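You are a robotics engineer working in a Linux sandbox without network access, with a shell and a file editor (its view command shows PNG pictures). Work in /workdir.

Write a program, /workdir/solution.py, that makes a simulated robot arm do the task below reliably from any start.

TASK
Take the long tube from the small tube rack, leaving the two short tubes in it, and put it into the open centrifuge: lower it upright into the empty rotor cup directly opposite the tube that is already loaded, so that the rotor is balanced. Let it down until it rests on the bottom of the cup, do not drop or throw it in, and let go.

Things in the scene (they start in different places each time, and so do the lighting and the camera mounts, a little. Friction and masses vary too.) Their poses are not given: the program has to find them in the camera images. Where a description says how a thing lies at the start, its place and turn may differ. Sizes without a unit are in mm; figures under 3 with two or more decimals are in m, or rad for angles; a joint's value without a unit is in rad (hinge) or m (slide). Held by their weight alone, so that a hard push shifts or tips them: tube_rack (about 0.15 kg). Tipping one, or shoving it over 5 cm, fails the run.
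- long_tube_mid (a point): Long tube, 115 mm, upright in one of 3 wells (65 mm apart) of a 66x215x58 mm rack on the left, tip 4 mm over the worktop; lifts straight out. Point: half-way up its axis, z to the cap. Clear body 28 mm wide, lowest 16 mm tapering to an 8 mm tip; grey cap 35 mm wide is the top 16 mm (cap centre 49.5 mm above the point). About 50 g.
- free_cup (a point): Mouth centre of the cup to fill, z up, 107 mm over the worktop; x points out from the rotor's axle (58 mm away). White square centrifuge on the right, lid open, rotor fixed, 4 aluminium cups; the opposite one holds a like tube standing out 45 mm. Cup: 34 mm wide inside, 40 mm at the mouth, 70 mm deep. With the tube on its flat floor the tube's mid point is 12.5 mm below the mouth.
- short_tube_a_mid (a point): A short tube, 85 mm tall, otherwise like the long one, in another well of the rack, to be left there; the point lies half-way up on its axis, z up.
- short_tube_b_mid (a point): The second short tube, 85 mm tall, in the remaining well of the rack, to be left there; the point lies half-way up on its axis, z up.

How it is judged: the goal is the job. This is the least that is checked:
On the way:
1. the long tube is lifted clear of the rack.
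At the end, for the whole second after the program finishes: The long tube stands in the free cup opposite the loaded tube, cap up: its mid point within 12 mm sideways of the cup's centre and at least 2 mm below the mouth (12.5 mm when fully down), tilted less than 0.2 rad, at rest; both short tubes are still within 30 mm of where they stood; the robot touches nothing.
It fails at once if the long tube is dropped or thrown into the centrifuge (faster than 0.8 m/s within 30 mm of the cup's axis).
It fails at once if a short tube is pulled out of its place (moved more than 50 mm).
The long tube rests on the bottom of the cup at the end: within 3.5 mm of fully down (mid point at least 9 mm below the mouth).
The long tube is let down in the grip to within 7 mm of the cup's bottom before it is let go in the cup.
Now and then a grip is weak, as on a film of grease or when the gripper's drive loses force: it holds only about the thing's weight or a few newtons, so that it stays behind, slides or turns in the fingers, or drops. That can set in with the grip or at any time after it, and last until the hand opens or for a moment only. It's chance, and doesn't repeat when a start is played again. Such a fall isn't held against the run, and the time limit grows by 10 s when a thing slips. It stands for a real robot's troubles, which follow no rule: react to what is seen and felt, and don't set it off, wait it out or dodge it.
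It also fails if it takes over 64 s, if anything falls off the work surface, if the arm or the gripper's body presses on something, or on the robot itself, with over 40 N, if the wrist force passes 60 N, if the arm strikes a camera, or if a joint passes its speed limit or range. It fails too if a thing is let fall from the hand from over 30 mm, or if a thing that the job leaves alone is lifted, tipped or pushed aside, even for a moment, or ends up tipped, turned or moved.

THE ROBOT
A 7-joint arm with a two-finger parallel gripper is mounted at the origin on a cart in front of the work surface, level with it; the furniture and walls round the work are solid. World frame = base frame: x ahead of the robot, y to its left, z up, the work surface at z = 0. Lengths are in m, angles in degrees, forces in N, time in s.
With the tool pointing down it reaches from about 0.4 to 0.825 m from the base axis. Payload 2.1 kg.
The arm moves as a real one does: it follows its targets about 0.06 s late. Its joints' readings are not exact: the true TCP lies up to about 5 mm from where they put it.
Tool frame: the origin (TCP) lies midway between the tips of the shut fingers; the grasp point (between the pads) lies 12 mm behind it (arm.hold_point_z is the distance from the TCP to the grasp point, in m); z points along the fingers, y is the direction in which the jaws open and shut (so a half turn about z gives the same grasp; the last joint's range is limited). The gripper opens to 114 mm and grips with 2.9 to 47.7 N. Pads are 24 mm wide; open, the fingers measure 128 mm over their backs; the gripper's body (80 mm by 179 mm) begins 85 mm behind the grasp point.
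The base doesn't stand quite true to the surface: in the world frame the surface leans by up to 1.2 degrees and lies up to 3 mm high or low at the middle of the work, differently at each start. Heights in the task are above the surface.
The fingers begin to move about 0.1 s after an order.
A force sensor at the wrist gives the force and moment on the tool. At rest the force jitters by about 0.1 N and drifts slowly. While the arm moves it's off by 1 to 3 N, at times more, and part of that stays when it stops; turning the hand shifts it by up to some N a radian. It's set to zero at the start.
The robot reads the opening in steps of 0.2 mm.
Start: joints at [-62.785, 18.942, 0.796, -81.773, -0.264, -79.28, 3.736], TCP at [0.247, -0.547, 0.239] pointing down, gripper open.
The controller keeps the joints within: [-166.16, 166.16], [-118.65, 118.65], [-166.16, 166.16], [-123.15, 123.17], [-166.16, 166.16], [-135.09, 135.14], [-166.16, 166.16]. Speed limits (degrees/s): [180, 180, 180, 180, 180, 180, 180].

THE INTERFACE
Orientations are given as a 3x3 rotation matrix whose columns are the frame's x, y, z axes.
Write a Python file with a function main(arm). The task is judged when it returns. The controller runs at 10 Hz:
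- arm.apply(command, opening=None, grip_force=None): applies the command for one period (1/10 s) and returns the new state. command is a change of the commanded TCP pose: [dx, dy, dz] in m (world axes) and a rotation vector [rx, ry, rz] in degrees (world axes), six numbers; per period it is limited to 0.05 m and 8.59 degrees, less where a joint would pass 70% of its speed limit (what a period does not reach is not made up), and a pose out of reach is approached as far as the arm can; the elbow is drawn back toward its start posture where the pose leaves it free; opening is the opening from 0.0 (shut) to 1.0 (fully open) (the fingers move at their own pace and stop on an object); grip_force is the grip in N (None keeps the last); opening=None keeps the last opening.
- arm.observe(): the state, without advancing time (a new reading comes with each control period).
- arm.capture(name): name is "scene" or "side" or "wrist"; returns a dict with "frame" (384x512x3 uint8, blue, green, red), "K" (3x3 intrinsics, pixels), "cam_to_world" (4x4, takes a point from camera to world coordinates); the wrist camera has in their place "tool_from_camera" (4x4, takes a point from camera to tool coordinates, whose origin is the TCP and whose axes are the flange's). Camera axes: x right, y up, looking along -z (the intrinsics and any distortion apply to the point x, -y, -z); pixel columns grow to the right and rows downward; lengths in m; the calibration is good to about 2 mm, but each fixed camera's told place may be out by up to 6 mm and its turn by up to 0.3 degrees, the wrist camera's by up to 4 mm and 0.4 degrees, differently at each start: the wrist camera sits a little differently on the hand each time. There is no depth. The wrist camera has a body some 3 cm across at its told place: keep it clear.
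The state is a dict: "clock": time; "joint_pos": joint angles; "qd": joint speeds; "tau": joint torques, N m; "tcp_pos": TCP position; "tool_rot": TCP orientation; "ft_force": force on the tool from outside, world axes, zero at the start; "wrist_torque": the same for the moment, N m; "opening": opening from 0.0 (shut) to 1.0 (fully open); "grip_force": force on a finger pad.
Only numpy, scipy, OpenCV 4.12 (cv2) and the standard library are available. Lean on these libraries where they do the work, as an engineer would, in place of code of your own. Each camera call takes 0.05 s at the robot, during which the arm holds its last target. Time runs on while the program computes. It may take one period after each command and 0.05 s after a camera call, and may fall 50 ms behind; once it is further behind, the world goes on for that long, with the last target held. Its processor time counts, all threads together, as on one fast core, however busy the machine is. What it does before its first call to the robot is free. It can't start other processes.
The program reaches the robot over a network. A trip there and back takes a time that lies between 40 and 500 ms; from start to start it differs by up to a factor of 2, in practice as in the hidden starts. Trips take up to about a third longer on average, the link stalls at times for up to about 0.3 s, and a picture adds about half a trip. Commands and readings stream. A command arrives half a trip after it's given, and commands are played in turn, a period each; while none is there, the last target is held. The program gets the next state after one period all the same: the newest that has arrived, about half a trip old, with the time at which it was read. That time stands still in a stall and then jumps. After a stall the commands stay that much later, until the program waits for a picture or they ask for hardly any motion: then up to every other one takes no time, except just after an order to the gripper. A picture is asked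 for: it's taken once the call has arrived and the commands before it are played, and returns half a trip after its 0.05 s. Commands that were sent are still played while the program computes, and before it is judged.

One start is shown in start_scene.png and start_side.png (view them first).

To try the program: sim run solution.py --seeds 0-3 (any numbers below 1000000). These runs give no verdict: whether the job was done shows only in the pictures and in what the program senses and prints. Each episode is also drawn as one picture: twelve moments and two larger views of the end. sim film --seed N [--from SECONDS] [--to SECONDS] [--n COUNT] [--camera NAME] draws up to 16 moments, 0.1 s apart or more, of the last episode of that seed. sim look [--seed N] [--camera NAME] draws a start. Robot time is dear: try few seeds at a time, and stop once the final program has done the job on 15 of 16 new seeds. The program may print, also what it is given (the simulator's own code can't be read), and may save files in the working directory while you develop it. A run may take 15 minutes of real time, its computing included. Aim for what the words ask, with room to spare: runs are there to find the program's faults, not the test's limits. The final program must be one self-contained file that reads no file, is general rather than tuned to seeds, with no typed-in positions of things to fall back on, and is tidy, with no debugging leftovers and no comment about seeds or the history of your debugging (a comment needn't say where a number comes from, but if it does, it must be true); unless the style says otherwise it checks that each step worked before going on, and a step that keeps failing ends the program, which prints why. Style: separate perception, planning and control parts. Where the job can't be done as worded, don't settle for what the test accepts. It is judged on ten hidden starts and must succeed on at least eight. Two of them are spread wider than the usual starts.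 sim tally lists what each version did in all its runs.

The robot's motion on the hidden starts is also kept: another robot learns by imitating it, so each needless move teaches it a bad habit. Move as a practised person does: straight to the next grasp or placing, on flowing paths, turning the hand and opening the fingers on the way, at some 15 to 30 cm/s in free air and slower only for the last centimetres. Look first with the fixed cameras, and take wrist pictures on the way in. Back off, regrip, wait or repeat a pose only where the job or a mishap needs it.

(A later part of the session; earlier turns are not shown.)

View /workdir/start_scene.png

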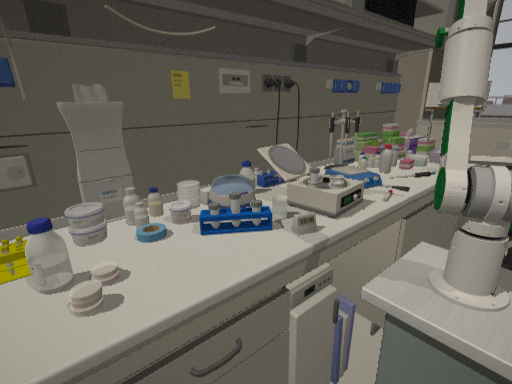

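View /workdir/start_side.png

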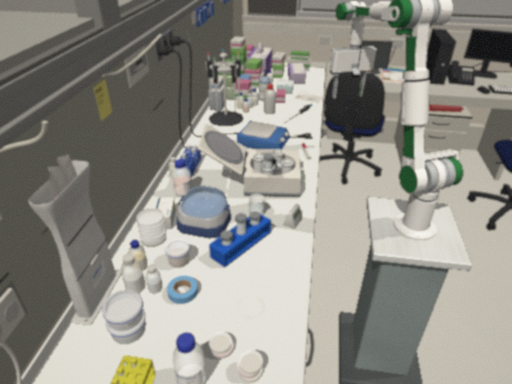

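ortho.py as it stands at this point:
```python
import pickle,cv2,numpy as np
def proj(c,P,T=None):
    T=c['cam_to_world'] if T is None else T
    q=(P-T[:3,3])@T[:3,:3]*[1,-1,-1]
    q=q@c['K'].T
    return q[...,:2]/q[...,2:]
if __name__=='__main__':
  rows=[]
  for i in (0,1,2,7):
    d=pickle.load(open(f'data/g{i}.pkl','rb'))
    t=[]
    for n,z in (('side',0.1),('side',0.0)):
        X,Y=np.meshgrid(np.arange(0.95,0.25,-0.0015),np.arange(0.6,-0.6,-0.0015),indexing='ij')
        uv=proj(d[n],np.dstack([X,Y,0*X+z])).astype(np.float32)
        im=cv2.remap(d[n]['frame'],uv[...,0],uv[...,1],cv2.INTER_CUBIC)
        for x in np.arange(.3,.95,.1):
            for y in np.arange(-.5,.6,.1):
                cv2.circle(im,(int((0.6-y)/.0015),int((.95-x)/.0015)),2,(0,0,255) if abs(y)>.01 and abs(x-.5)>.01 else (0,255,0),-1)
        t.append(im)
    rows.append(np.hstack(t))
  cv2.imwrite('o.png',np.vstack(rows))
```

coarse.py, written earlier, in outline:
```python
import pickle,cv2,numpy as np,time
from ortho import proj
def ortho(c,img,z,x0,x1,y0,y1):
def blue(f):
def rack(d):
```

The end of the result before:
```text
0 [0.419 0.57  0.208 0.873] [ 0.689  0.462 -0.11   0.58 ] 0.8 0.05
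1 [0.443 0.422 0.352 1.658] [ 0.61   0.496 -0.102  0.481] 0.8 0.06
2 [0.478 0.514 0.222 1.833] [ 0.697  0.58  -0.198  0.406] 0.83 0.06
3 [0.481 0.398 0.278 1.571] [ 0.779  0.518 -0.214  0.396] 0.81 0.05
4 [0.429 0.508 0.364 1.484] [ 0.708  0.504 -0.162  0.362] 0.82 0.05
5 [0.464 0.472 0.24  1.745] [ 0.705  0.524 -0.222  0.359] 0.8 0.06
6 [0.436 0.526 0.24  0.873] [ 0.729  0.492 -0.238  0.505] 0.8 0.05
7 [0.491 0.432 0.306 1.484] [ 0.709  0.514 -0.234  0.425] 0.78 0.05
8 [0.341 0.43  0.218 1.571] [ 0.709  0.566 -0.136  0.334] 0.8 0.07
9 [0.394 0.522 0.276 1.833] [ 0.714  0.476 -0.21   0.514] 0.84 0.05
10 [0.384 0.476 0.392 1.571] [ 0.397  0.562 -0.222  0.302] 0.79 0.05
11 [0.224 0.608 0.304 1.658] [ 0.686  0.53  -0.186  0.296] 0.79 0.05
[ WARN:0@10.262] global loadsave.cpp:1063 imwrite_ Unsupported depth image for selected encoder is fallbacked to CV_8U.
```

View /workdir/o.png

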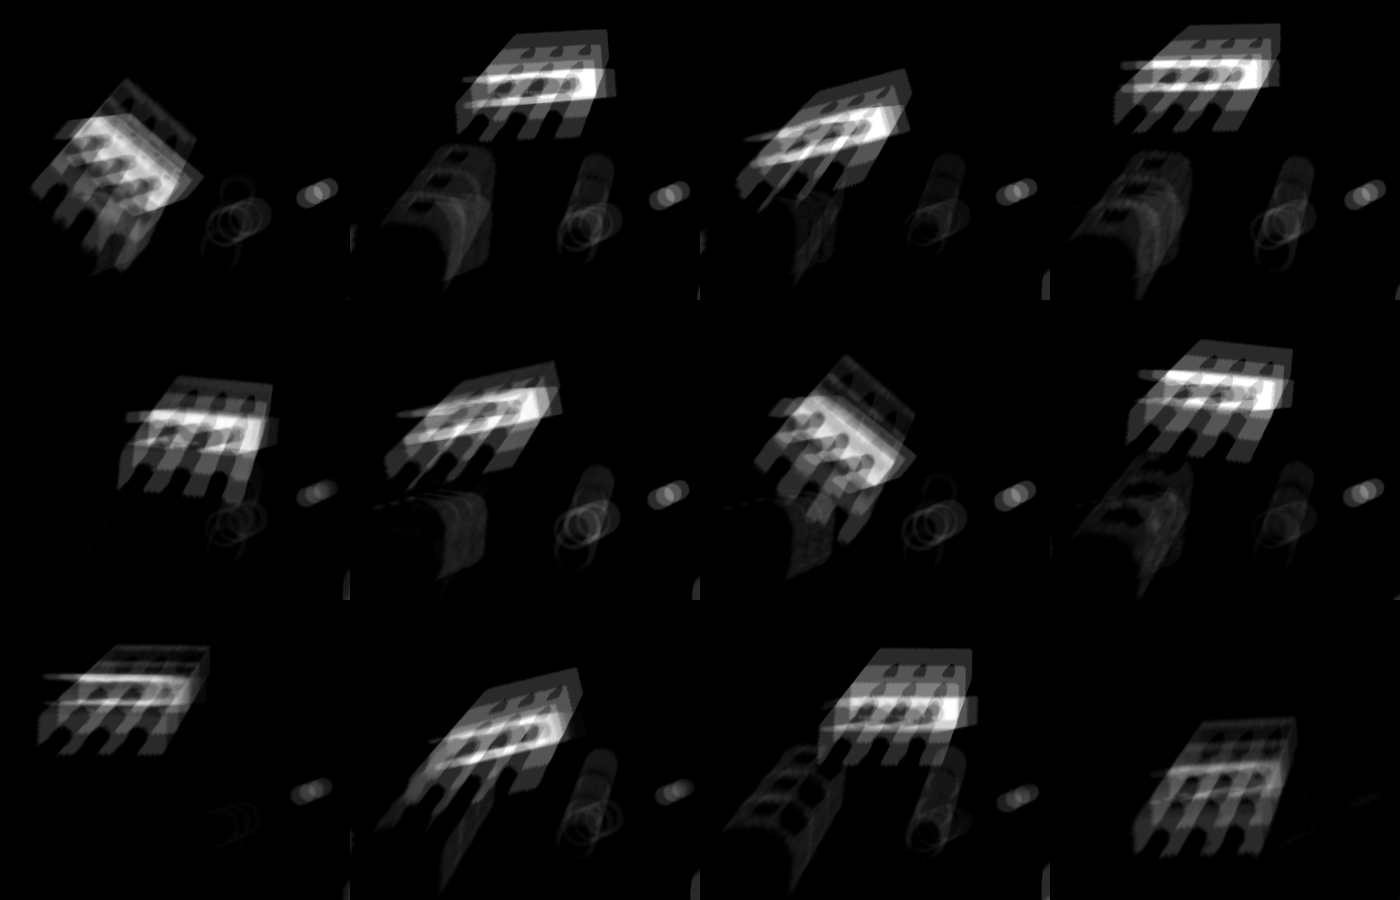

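```bash
cd /workdir; sim run survey.py --seeds 0-2; sim run survey.py --seeds 10-11; cat > mos2.py <<'E'
import pickle,cv2,numpy as np,sys
rows=[]
for i in range(5):
    d=pickle.load(open(f'data/s{i}.pkl','rb'))
    rows.append(np.hstack([d['w'][k]['frame'][:330] for k in (1,2,4,6)]))
cv2.imwrite('o.png',np.vstack(rows))
E
python3 mos2.py
```

View /workdir/o.png

```text
seed 0: ran (15.97 s, 0.47 s of it while the program computed)
  peaks (forces smoothed over 0.04 s; joint_speed as a share of its limit): {'wrist_N': 2.24, 'joint_speed': 0.18}
  printed:
    t 0.8833
    3.66 4.22 4.52 [-2.9  0.3  3.3] [-2.8  0.   2.7] [ 0.6  0.1 -0.5] [-31.   2.  10. -90.  -0. -88.  49.]
    5.53 6.12 6.4 [-2.6  0.9  2.7] [-2.7  0.5  2.7] [ 0.7  0.2 -0.5] [ -15.   -2.   12. -101.    0.  -82.   67.]
    6.92 7.43 7.74 [-2.3 -0.2  3.1] [-2.6 -0.2  2.9] [ 0.9  0.2 -0.3] [ -10.    0.    7. -107.   -0.  -72.   67.]
    9.15 9.69 10.01 [-2.8  0.6  2.5] [-2.9  0.2  2.5] [ 0.4 -0.5  0.1] [  7.  12.  12. -87.  -3. -81.  89.]
    10.77 11.35 11.65 [-3.5  0.5  1.6] [-3.   0.7  2.3] [ 0.3  0.2 -0.1] [ 16.  20.  10. -87.  -4. -74.  97.]
    12.13 12.67 13.01 [-2.5  0.1  2.4] [-2.4  0.1  2.4] [ 1.  -0.   0.1] [ 18.  21.   7. -90.  -3. -69.  96.]
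    13.5 14.02 14.35 [-3.  -0.2  2.1] [-2.9 -0.1  2.2] [0.4 0.3 0. ] [ 20.  21.   5. -89.  -2. -70.  96.]
seed 1: ran (16.27 s, 0.47 s of it while the program computed)
  peaks (forces smoothed over 0.04 s; joint_speed as a share of its limit): {'wrist_N': 1.58, 'joint_speed': 0.17}
  printed:
    t 0.8417
    3.74 4.27 4.55 [-2.5 -1.1  0.3] [-4.4 -2.   0.4] [ 0.  -0.2 -0.1] [-32.  20.  10. -69.  -4. -92.  47.]
    5.56 6.07 6.34 [-2.2 -0.2  0.3] [-2.6 -2.   0.4] [-1.1 -0.  -0.3] [-18.  15.   9. -82.  -2. -84.  61.]
    6.86 7.41 7.72 [-3.3 -0.7  0.8] [-2.6 -0.8  0.5] [-0.4 -0.1  0.3] [-16.  16.   6. -89.  -2. -75.  60.]
    9.53 10.02 10.35 [-3.1 -0.4  1. ] [-2.8 -0.5  0.9] [-0.2 -0.4  0.1] [ 11.   7.  10. -94.  -1. -80.  91.]
    11.15 11.67 11.94 [-4.  -0.2 -0.8] [-4.1 -0.8 -0.1] [-0.3 -0.5 -0.1] [ 20.  15.   9. -94.  -2. -72.  99.]
    12.47 12.93 13.24 [-2.4 -0.7  0.1] [-2.3 -0.7  0.1] [-0.1 -0.3  0.2] [ 22.  17.   6. -97.  -2. -67.  99.]
    13.75 14.32 14.62 [-2.5 -0.8 -0.3] [-2.4 -0.8 -0.2] [-0.3  0.  -0.2] [ 24.  17.   4. -96.  -1. -68.  98.]
seed 2: ran (15.77 s, 0.5 s of it while the program computed)
  peaks (forces smoothed over 0.04 s; joint_speed as a share of its limit): {'wrist_N': 1.61, 'joint_speed': 0.18}
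  printed:
    t 0.725
    3.73 4.17 4.43 [-3.  -0.8  0.2] [-2.9 -1.   0.1] [-0.2 -0.7  0.4] [-29.   5.  10. -87.  -1. -88.  52.]
    5.46 5.91 6.21 [-2.3  0.2  0.1] [-2.7 -0.6  0.2] [-0.4 -0.1  0. ] [-13.   2.  11. -97.  -0. -81.  69.]
    6.71 7.17 7.47 [-2.1 -1.1  0.7] [-2.4 -1.1  0.5] [-0.7 -0.4  0.2] [  -9.    4.    7. -103.   -1.  -72.   69.]
    9.47 9.9 10.19 [-3.3 -0.9  0.1] [-3.  -1.   0.1] [-0.7 -0.8 -0.5] [ 24.   3.  15. -99.  -1. -79. 110.]
    10.99 11.44 11.71 [-3.  -0.1  0. ] [-2.8 -0.4  0. ] [-0.5 -0.7 -0. ] [ 34.  13.  12. -96.  -3. -71. 117.]
    12.24 12.7 13.0 [-2.8 -0.9 -0. ] [-2.7 -0.8  0. ] [-0.4 -0.6  0.1] [ 37.  15.   8. -99.  -2. -67. 116.]
    13.48 13.92 14.18 [-3.  -1.1 -0.2] [-2.9 -1.1 -0.2] [-0.  -0.5 -0.4] [ 39.  15.   6. -98.  -2. -67. 115.]
seed 0 drawn, picture: /workdir/pics/film_15_0.png
seed 1 drawn, picture: /workdir/pics/film_15_1.png
seed 2 drawn, picture: /workdir/pics/film_15_2.png
3 run
seed 10: ran (15.56 s, 0.52 s of it while the program computed)
  peaks (forces smoothed over 0.04 s; joint_speed as a share of its limit): {'wrist_N': 3.05, 'joint_speed': 0.18}
  printed:
    t 0.6583
    3.38 3.77 4.09 [-2.  -0.4  2.7] [-3.  -0.7  2.8] [ 0.2  0.1 -0.1] [-33.  14.   9. -77.  -3. -90.  46.]
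    5.08 5.54 5.9 [-2.2  2.4  2.8] [-2.5 -0.2  2.8] [-0.3  0.5 -0.1] [-19.   8.   9. -90.  -2. -83.  61.]
    6.41 6.83 7.08 [-2.  -1.1  3.4] [-1.9 -1.   3.4] [-0.3 -0.  -0.1] [-16.  10.   6. -96.  -1. -74.  60.]
    9.28 9.7 10.03 [-1.9 -0.8  2.8] [-2.1 -1.2  2.8] [-0.6  0.2 -0.2] [ 16.  20.  12. -76.  -5. -84.  98.]
    10.81 11.24 11.53 [-2.3  0.3  2.7] [-2.1 -0.3  2.7] [-0.4  0.3 -0.2] [ 23.  28.  11. -74.  -5. -78. 103.]
    12.03 12.43 12.72 [-2.6 -1.1  2.6] [-2.2 -0.9  2.5] [ 0.1 -0.1  0.1] [ 24.  30.   8. -77.  -4. -74. 103.]
    13.24 13.7 14.01 [-2.3 -1.   2.2] [-2.3 -1.   2.4] [-0.2  0.   0.1] [ 25.  30.   7. -76.  -4. -74. 102.]
seed 11: ran (17.39 s, 0.43 s of it while the program computed)
  peaks (forces smoothed over 0.04 s; joint_speed as a share of its limit): {'wrist_N': 1.88, 'joint_speed': 0.17}
  printed:
    t 0.875
    3.48 4.07 4.38 [-2.  -0.6  0.2] [-2.9 -2.1  0.2] [-0.  -0.3  0.2] [-34.  19.   9. -69.  -3. -92.  44.]
    5.33 5.93 6.25 [-1.3 -0.7  0.2] [-1.9 -1.3  0.1] [-0.1  0.   0.1] [-21.  13.   8. -84.  -2. -83.  58.]
    6.74 7.29 7.59 [-1.8 -0.8  1. ] [-1.8 -0.8  0.5] [-0.3 -0.3  0.4] [-18.  15.   6. -90.  -2. -75.  57.]
    10.49 11.05 11.36 [-1.4 -1.8  0.1] [ 0.  -4.7  0.2] [ 0.1 -0.   0.5] [ 27.  11.  13. -89.  -3. -80. 111.]
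    12.12 12.69 12.97 [-1.7 -0.4 -0. ] [-1.4 -2.8  0.1] [-0.1  0.2 -0.1] [ 35.  21.  11. -86.  -4. -74. 116.]
    13.48 14.07 14.38 [-2.1 -0.7 -0. ] [-2.  -0.6  0. ] [-0.2  0.1  0.5] [ 37.  23.   8. -88.  -3. -70. 116.]
    14.83 15.43 15.72 [-2.1 -0.7 -0.3] [-2.  -0.7 -0.2] [0.  0.  0.4] [ 38.  23.   6. -88.  -3. -70. 115.]
seed 10 drawn, picture: /workdir/pics/film_17_10.png
seed 11 drawn, picture: /workdir/pics/film_17_11.png
2 run
```

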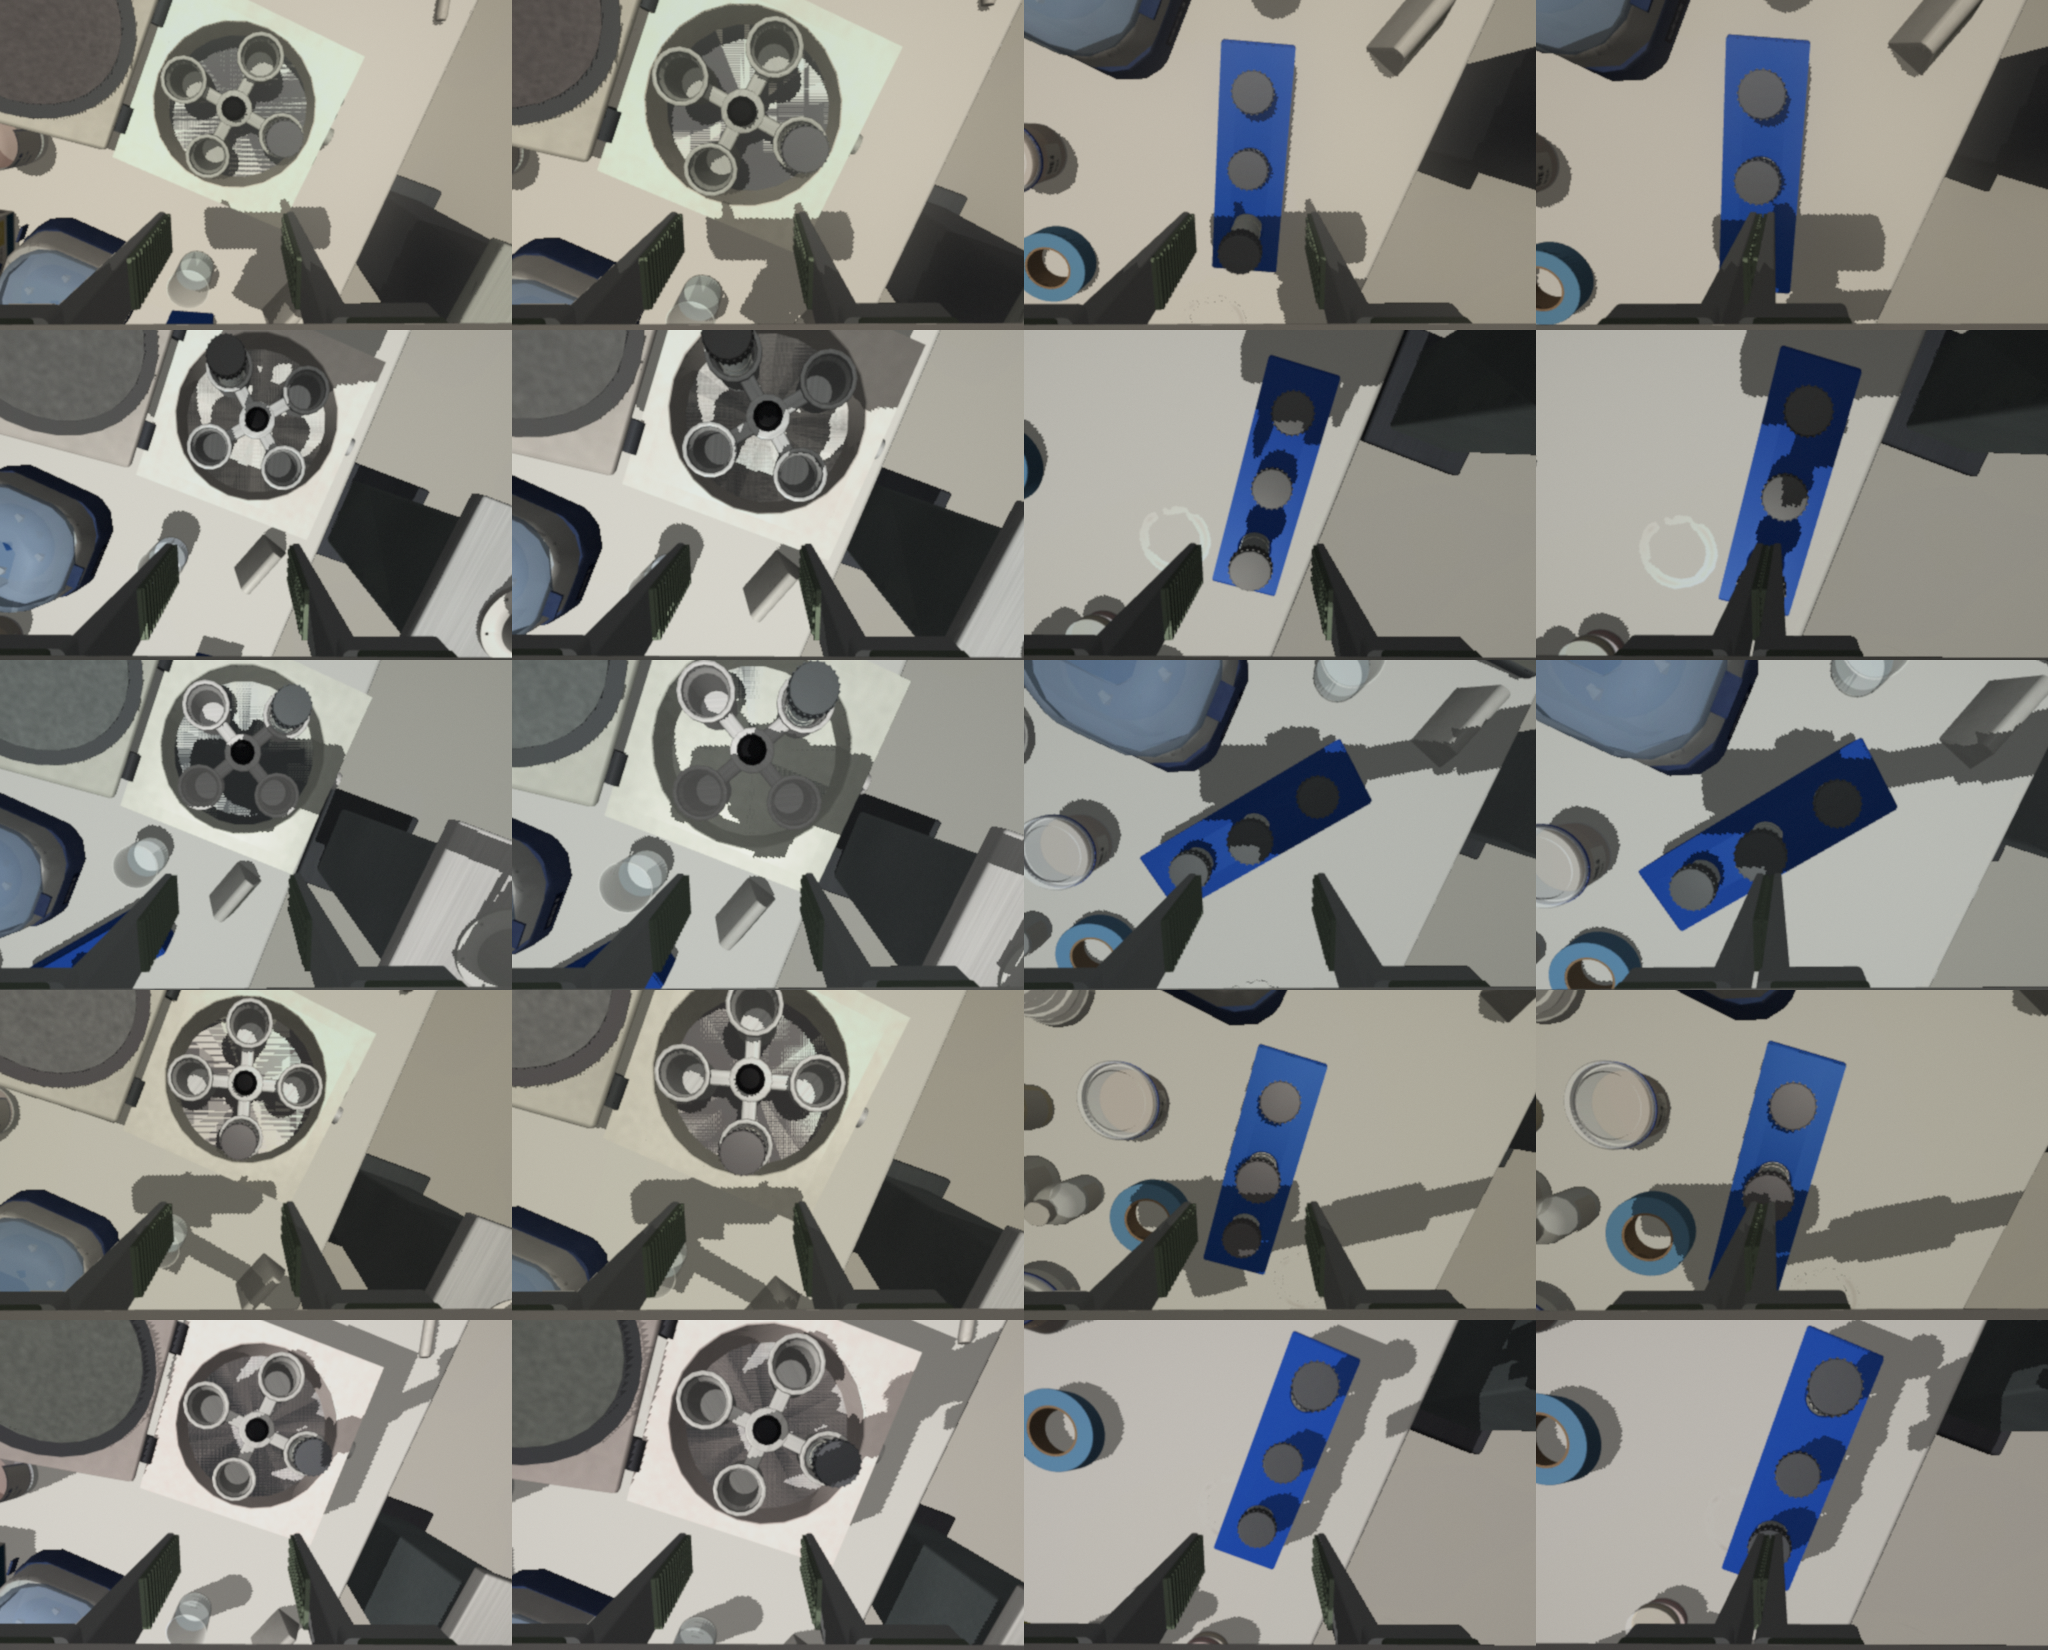

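```bash
cd /workdir; cat > mos3.py <<'E'
import pickle,cv2,numpy as np,sys
from ortho import proj
def pose(c,k='s0'):
    T=np.eye(4);T[:3,:3]=c[k]['tool_rot'];T[:3,3]=c[k]['tcp_pos'];return T@c['tool_from_camera']
from coarse import fuge
t=[]
for i in range(5):
    d=pickle.load(open(f'data/s{i}.pkl','rb'))
    _,cx,cy,_=fuge(d); print(i,cx,cy,np.round(d['w'][0]['tool_from_camera'][:3,3],4))
    r=[]
    for k in (0,1,2):
        c=d['w'][k]
        X,Y=np.meshgrid(cx+np.arange(-250,250)*.0005,cy+np.arange(-250,250)*.0005,indexing='ij')
        uv=proj(c,np.dstack([X,Y,0*X+.107]),pose(c)).astype(np.float32)
        r.append(cv2.remap(c['frame'],uv[...,0],uv[...,1],cv2.INTER_CUBIC))
    t.append(np.vstack(r))
cv2.imwrite('o.png',np.hstack(t[:4]))
d=pickle.load(open(f'data/s4.pkl','rb'))
for s,k in d['log'][:70]: print(round(s['clock'],3),round(k,3),np.round(s['tcp_pos']*1e3,1),np.round(s['ft_force'],1),round(s['opening'],3))
cv2.imwrite('w.png',np.hstack([cv2.resize(d['w'][k]['frame'][170:330,130:370],None,fx=4,fy=4,interpolation=cv2.INTER_CUBIC) for k in (4,6)]))
E
python3 mos3.py
```

View /workdir/o.png

View /workdir/w.png

View /workdir/pics/film_15_0.png

```text
0 0.5800000000000001 -0.19800000000000006 [ 0.0656  0.0122 -0.1782]
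1 0.496 -0.10200000000000004 [ 0.0656  0.0122 -0.1782]
2 0.46199999999999997 -0.11000000000000004 [ 0.0656  0.0122 -0.1782]
3 0.53 -0.18600000000000005 [ 0.0656  0.0122 -0.1782]
4 0.562 -0.22200000000000003 [ 0.0656  0.0122 -0.1782]
1.383 0.005 [ 248.7 -546.3  238.4] [-0.  -0.1  0. ] 1.0
1.45 0.015 [ 248.7 -546.3  238.4] [ 0.1 -0.2  0. ] 1.0
1.592 0.025 [ 248.7 -546.3  238.5] [-0.  -0.1  0. ] 1.0
1.692 0.034 [ 248.7 -546.2  238.6] [-0.2  0.2 -0. ] 1.0
1.767 0.043 [ 248.9 -545.9  239.2] [-0.  -0.   0.5] 0.968
1.908 0.05 [ 252.7 -543.   241.9] [ 0.1 -0.5 -0.5] 0.813
2.008 0.057 [ 260.5 -537.6  245.1] [-0.5 -1.2  0.1] 0.695
2.117 0.063 [ 271.8 -528.4  248. ] [ 0.2 -0.4 -0.2] 0.577
2.15 0.067 [ 275.3 -525.3  249. ] [ 0.4 -0.5 -0.6] 0.564
2.292 0.07 [ 295.  -509.5  254.9] [ 0.1 -1.6  0.4] 0.55
2.408 0.071 [ 313.7 -494.1  260.7] [ 0.6 -2.2  1. ] 0.55
2.467 0.071 [ 323.7 -485.3  263.1] [ 0.  -1.8  0.2] 0.55
2.608 0.07 [ 349.6 -463.4  270.5] [-0.7  0.2  0.7] 0.55
2.658 0.067 [ 359.5 -455.7  273.7] [ 0.6 -0.5  1. ] 0.55
2.808 0.063 [ 389.6 -431.7  283.5] [ 2.7 -2.   0.4] 0.55
2.917 0.057 [ 411.3 -414.4  291.5] [-0.7 -0.3  0.5] 0.55
3.008 0.05 [ 429.4 -399.8  298.9] [0.1 0.6 0.5] 0.55
3.092 0.043 [ 445.6 -386.6  304.3] [ 0.2 -1.2  1.6] 0.55
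3.15 0.034 [ 456.8 -377.5  307.8] [-0.1  0.9  0.8] 0.55
3.3 0.025 [ 481.2 -358.   315.9] [-0.1 -0.3 -0.6] 0.55
3.408 0.015 [ 496.5 -345.7  320.9] [-0.1  0.6  0.1] 0.55
3.483 0.005 [ 505.7 -338.6  323.7] [0.8 0.4 1.2] 0.55
4.475 0.024 [ 529.  -324.3  330.2] [-0.1  0.1  0.4] 0.55
4.575 0.071 [ 529.  -324.2  330.2] [-0.1 -0.   0. ] 0.55
4.683 0.111 [ 529.4 -323.7  330.2] [ 0.1 -0.2  0.1] 0.55
4.775 0.139 [ 529.6 -322.9  330.2] [-0.5  0.2  0.1] 0.55
4.892 0.155 [ 531.3 -318.2  327.4] [-0.3 -0.5  0.2] 0.55
4.983 0.155 [ 530.1 -309.2  323.4] [-0.3 -2.5  0.5] 0.55
5.05 0.139 [ 530.8 -297.6  320. ] [-1.1 -1.6  0.7] 0.55
5.167 0.111 [ 532.8 -272.5  313.2] [0.1 0.7 0.2] 0.55
5.258 0.071 [ 536.8 -256.1  307.9] [ 0.8 -1.2  1.8] 0.55
5.325 0.024 [ 534.1 -243.9  302.8] [-1.1  0.1  0.2] 0.55
6.333 0.095 [ 539.8 -173.4  280.1] [-0.1 -0.3 -0. ] 0.55
6.442 0.25 [ 539.2 -174.1  280.1] [-0.3 -0.1  0.2] 0.55
6.542 0.309 [ 538.7 -174.2  280.1] [-0.3 -0.   0.2] 0.55
6.625 0.25 [ 538.8 -173.4  280.2] [-0.5  0.7  0.4] 0.55
6.742 0.095 [ 540.8 -173.5  273. ] [0.8 0.7 2. ] 0.55
7.692 0.003 [ 540.  -172.7  210.3] [-0.3 -0.1  0.6] 0.55
7.8 0.009 [ 539.7 -172.6  209.9] [-0.  -0.5  0.4] 0.55
7.883 0.014 [ 539.6 -172.6  209.7] [-0.  -0.4  0.2] 0.55
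7.967 0.02 [ 539.4 -172.5  209.6] [-0.1 -0.1  0.2] 0.55
8.083 0.025 [ 539.4 -171.3  209.6] [-0.3 -0.5  0.2] 0.55
8.167 0.03 [ 539.6 -168.   209.3] [ 0.6 -0.6  0.1] 0.55
8.283 0.035 [ 538.1 -160.   210.1] [ 0.8 -1.9  0.4] 0.55
8.392 0.039 [ 536.  -149.2  211.8] [-0.6 -0.8  0.4] 0.55
8.475 0.043 [ 533.9 -139.3  213.2] [ 0.6 -0.3 -0.4] 0.55
8.567 0.046 [ 531.3 -126.6  214.9] [ 0.2 -1.5 -0. ] 0.55
8.683 0.049 [ 528.3 -106.2  217.2] [ 0.5 -0.1  0.4] 0.55
8.792 0.051 [524.8 -85.3 219.4] [-0.1 -1.4  1.2] 0.55
8.883 0.053 [521.4 -66.  221.5] [ 0.5 -1.7  0.9] 0.55
8.983 0.054 [517.4 -43.6 223.8] [-0.6 -0.9 -0.4] 0.55
9.033 0.054 [515.3 -31.8 225.1] [-1.1 -2.1  0.6] 0.55
9.175 0.054 [509.1   3.1 228.7] [-0.3 -1.3  0.8] 0.55
9.292 0.053 [503.8  33.  231.8] [-0.1  0.  -0. ] 0.55
9.383 0.051 [499.5  57.  234.3] [ 0.1  0.3 -1.1] 0.55
9.475 0.049 [495.2  81.2 236.7] [ 0.4  0.2 -1.2] 0.55
9.542 0.046 [491.2  98.5 237.7] [-0.1 -0.6 -1.2] 0.55
9.692 0.043 [482.6 136.3 240.4] [-0.3 -0.6 -0.6] 0.55
9.792 0.039 [478.1 161.  244.3] [-0.6 -1.   0.3] 0.55
9.892 0.035 [473.9 184.8 247.1] [-1.8 -1.4  0.3] 0.55
9.975 0.03 [470.5 203.5 249.1] [0.4 0.5 0.7] 0.55
10.083 0.025 [466.3 226.3 251.5] [0.9 0.3 1.3] 0.55
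10.133 0.02 [464.5 236.1 252.5] [0.6 1.  0.7] 0.55
10.292 0.014 [459.4 262.2 255.2] [ 0.4 -0.7  0.2] 0.55
10.383 0.009 [457.7 275.5 256.7] [-1.1  0.1 -0.1] 0.55
10.492 0.003 [456.2 289.7 258.1] [ 0.6  0.4 -0.1] 0.55
11.458 0.038 [456.3 306.9 260.2] [ 0.2 -0.5  0.2] 0.55
11.533 0.108 [455.6 308.1 260.2] [-0.1 -0.2 -0.2] 0.55
11.65 0.162 [454.8 309.5 260.2] [ 0.2 -0.3  0.2] 0.55
11.758 0.191 [454.1 310.4 259.8] [ 0.7 -0.2  0.8] 0.55
```

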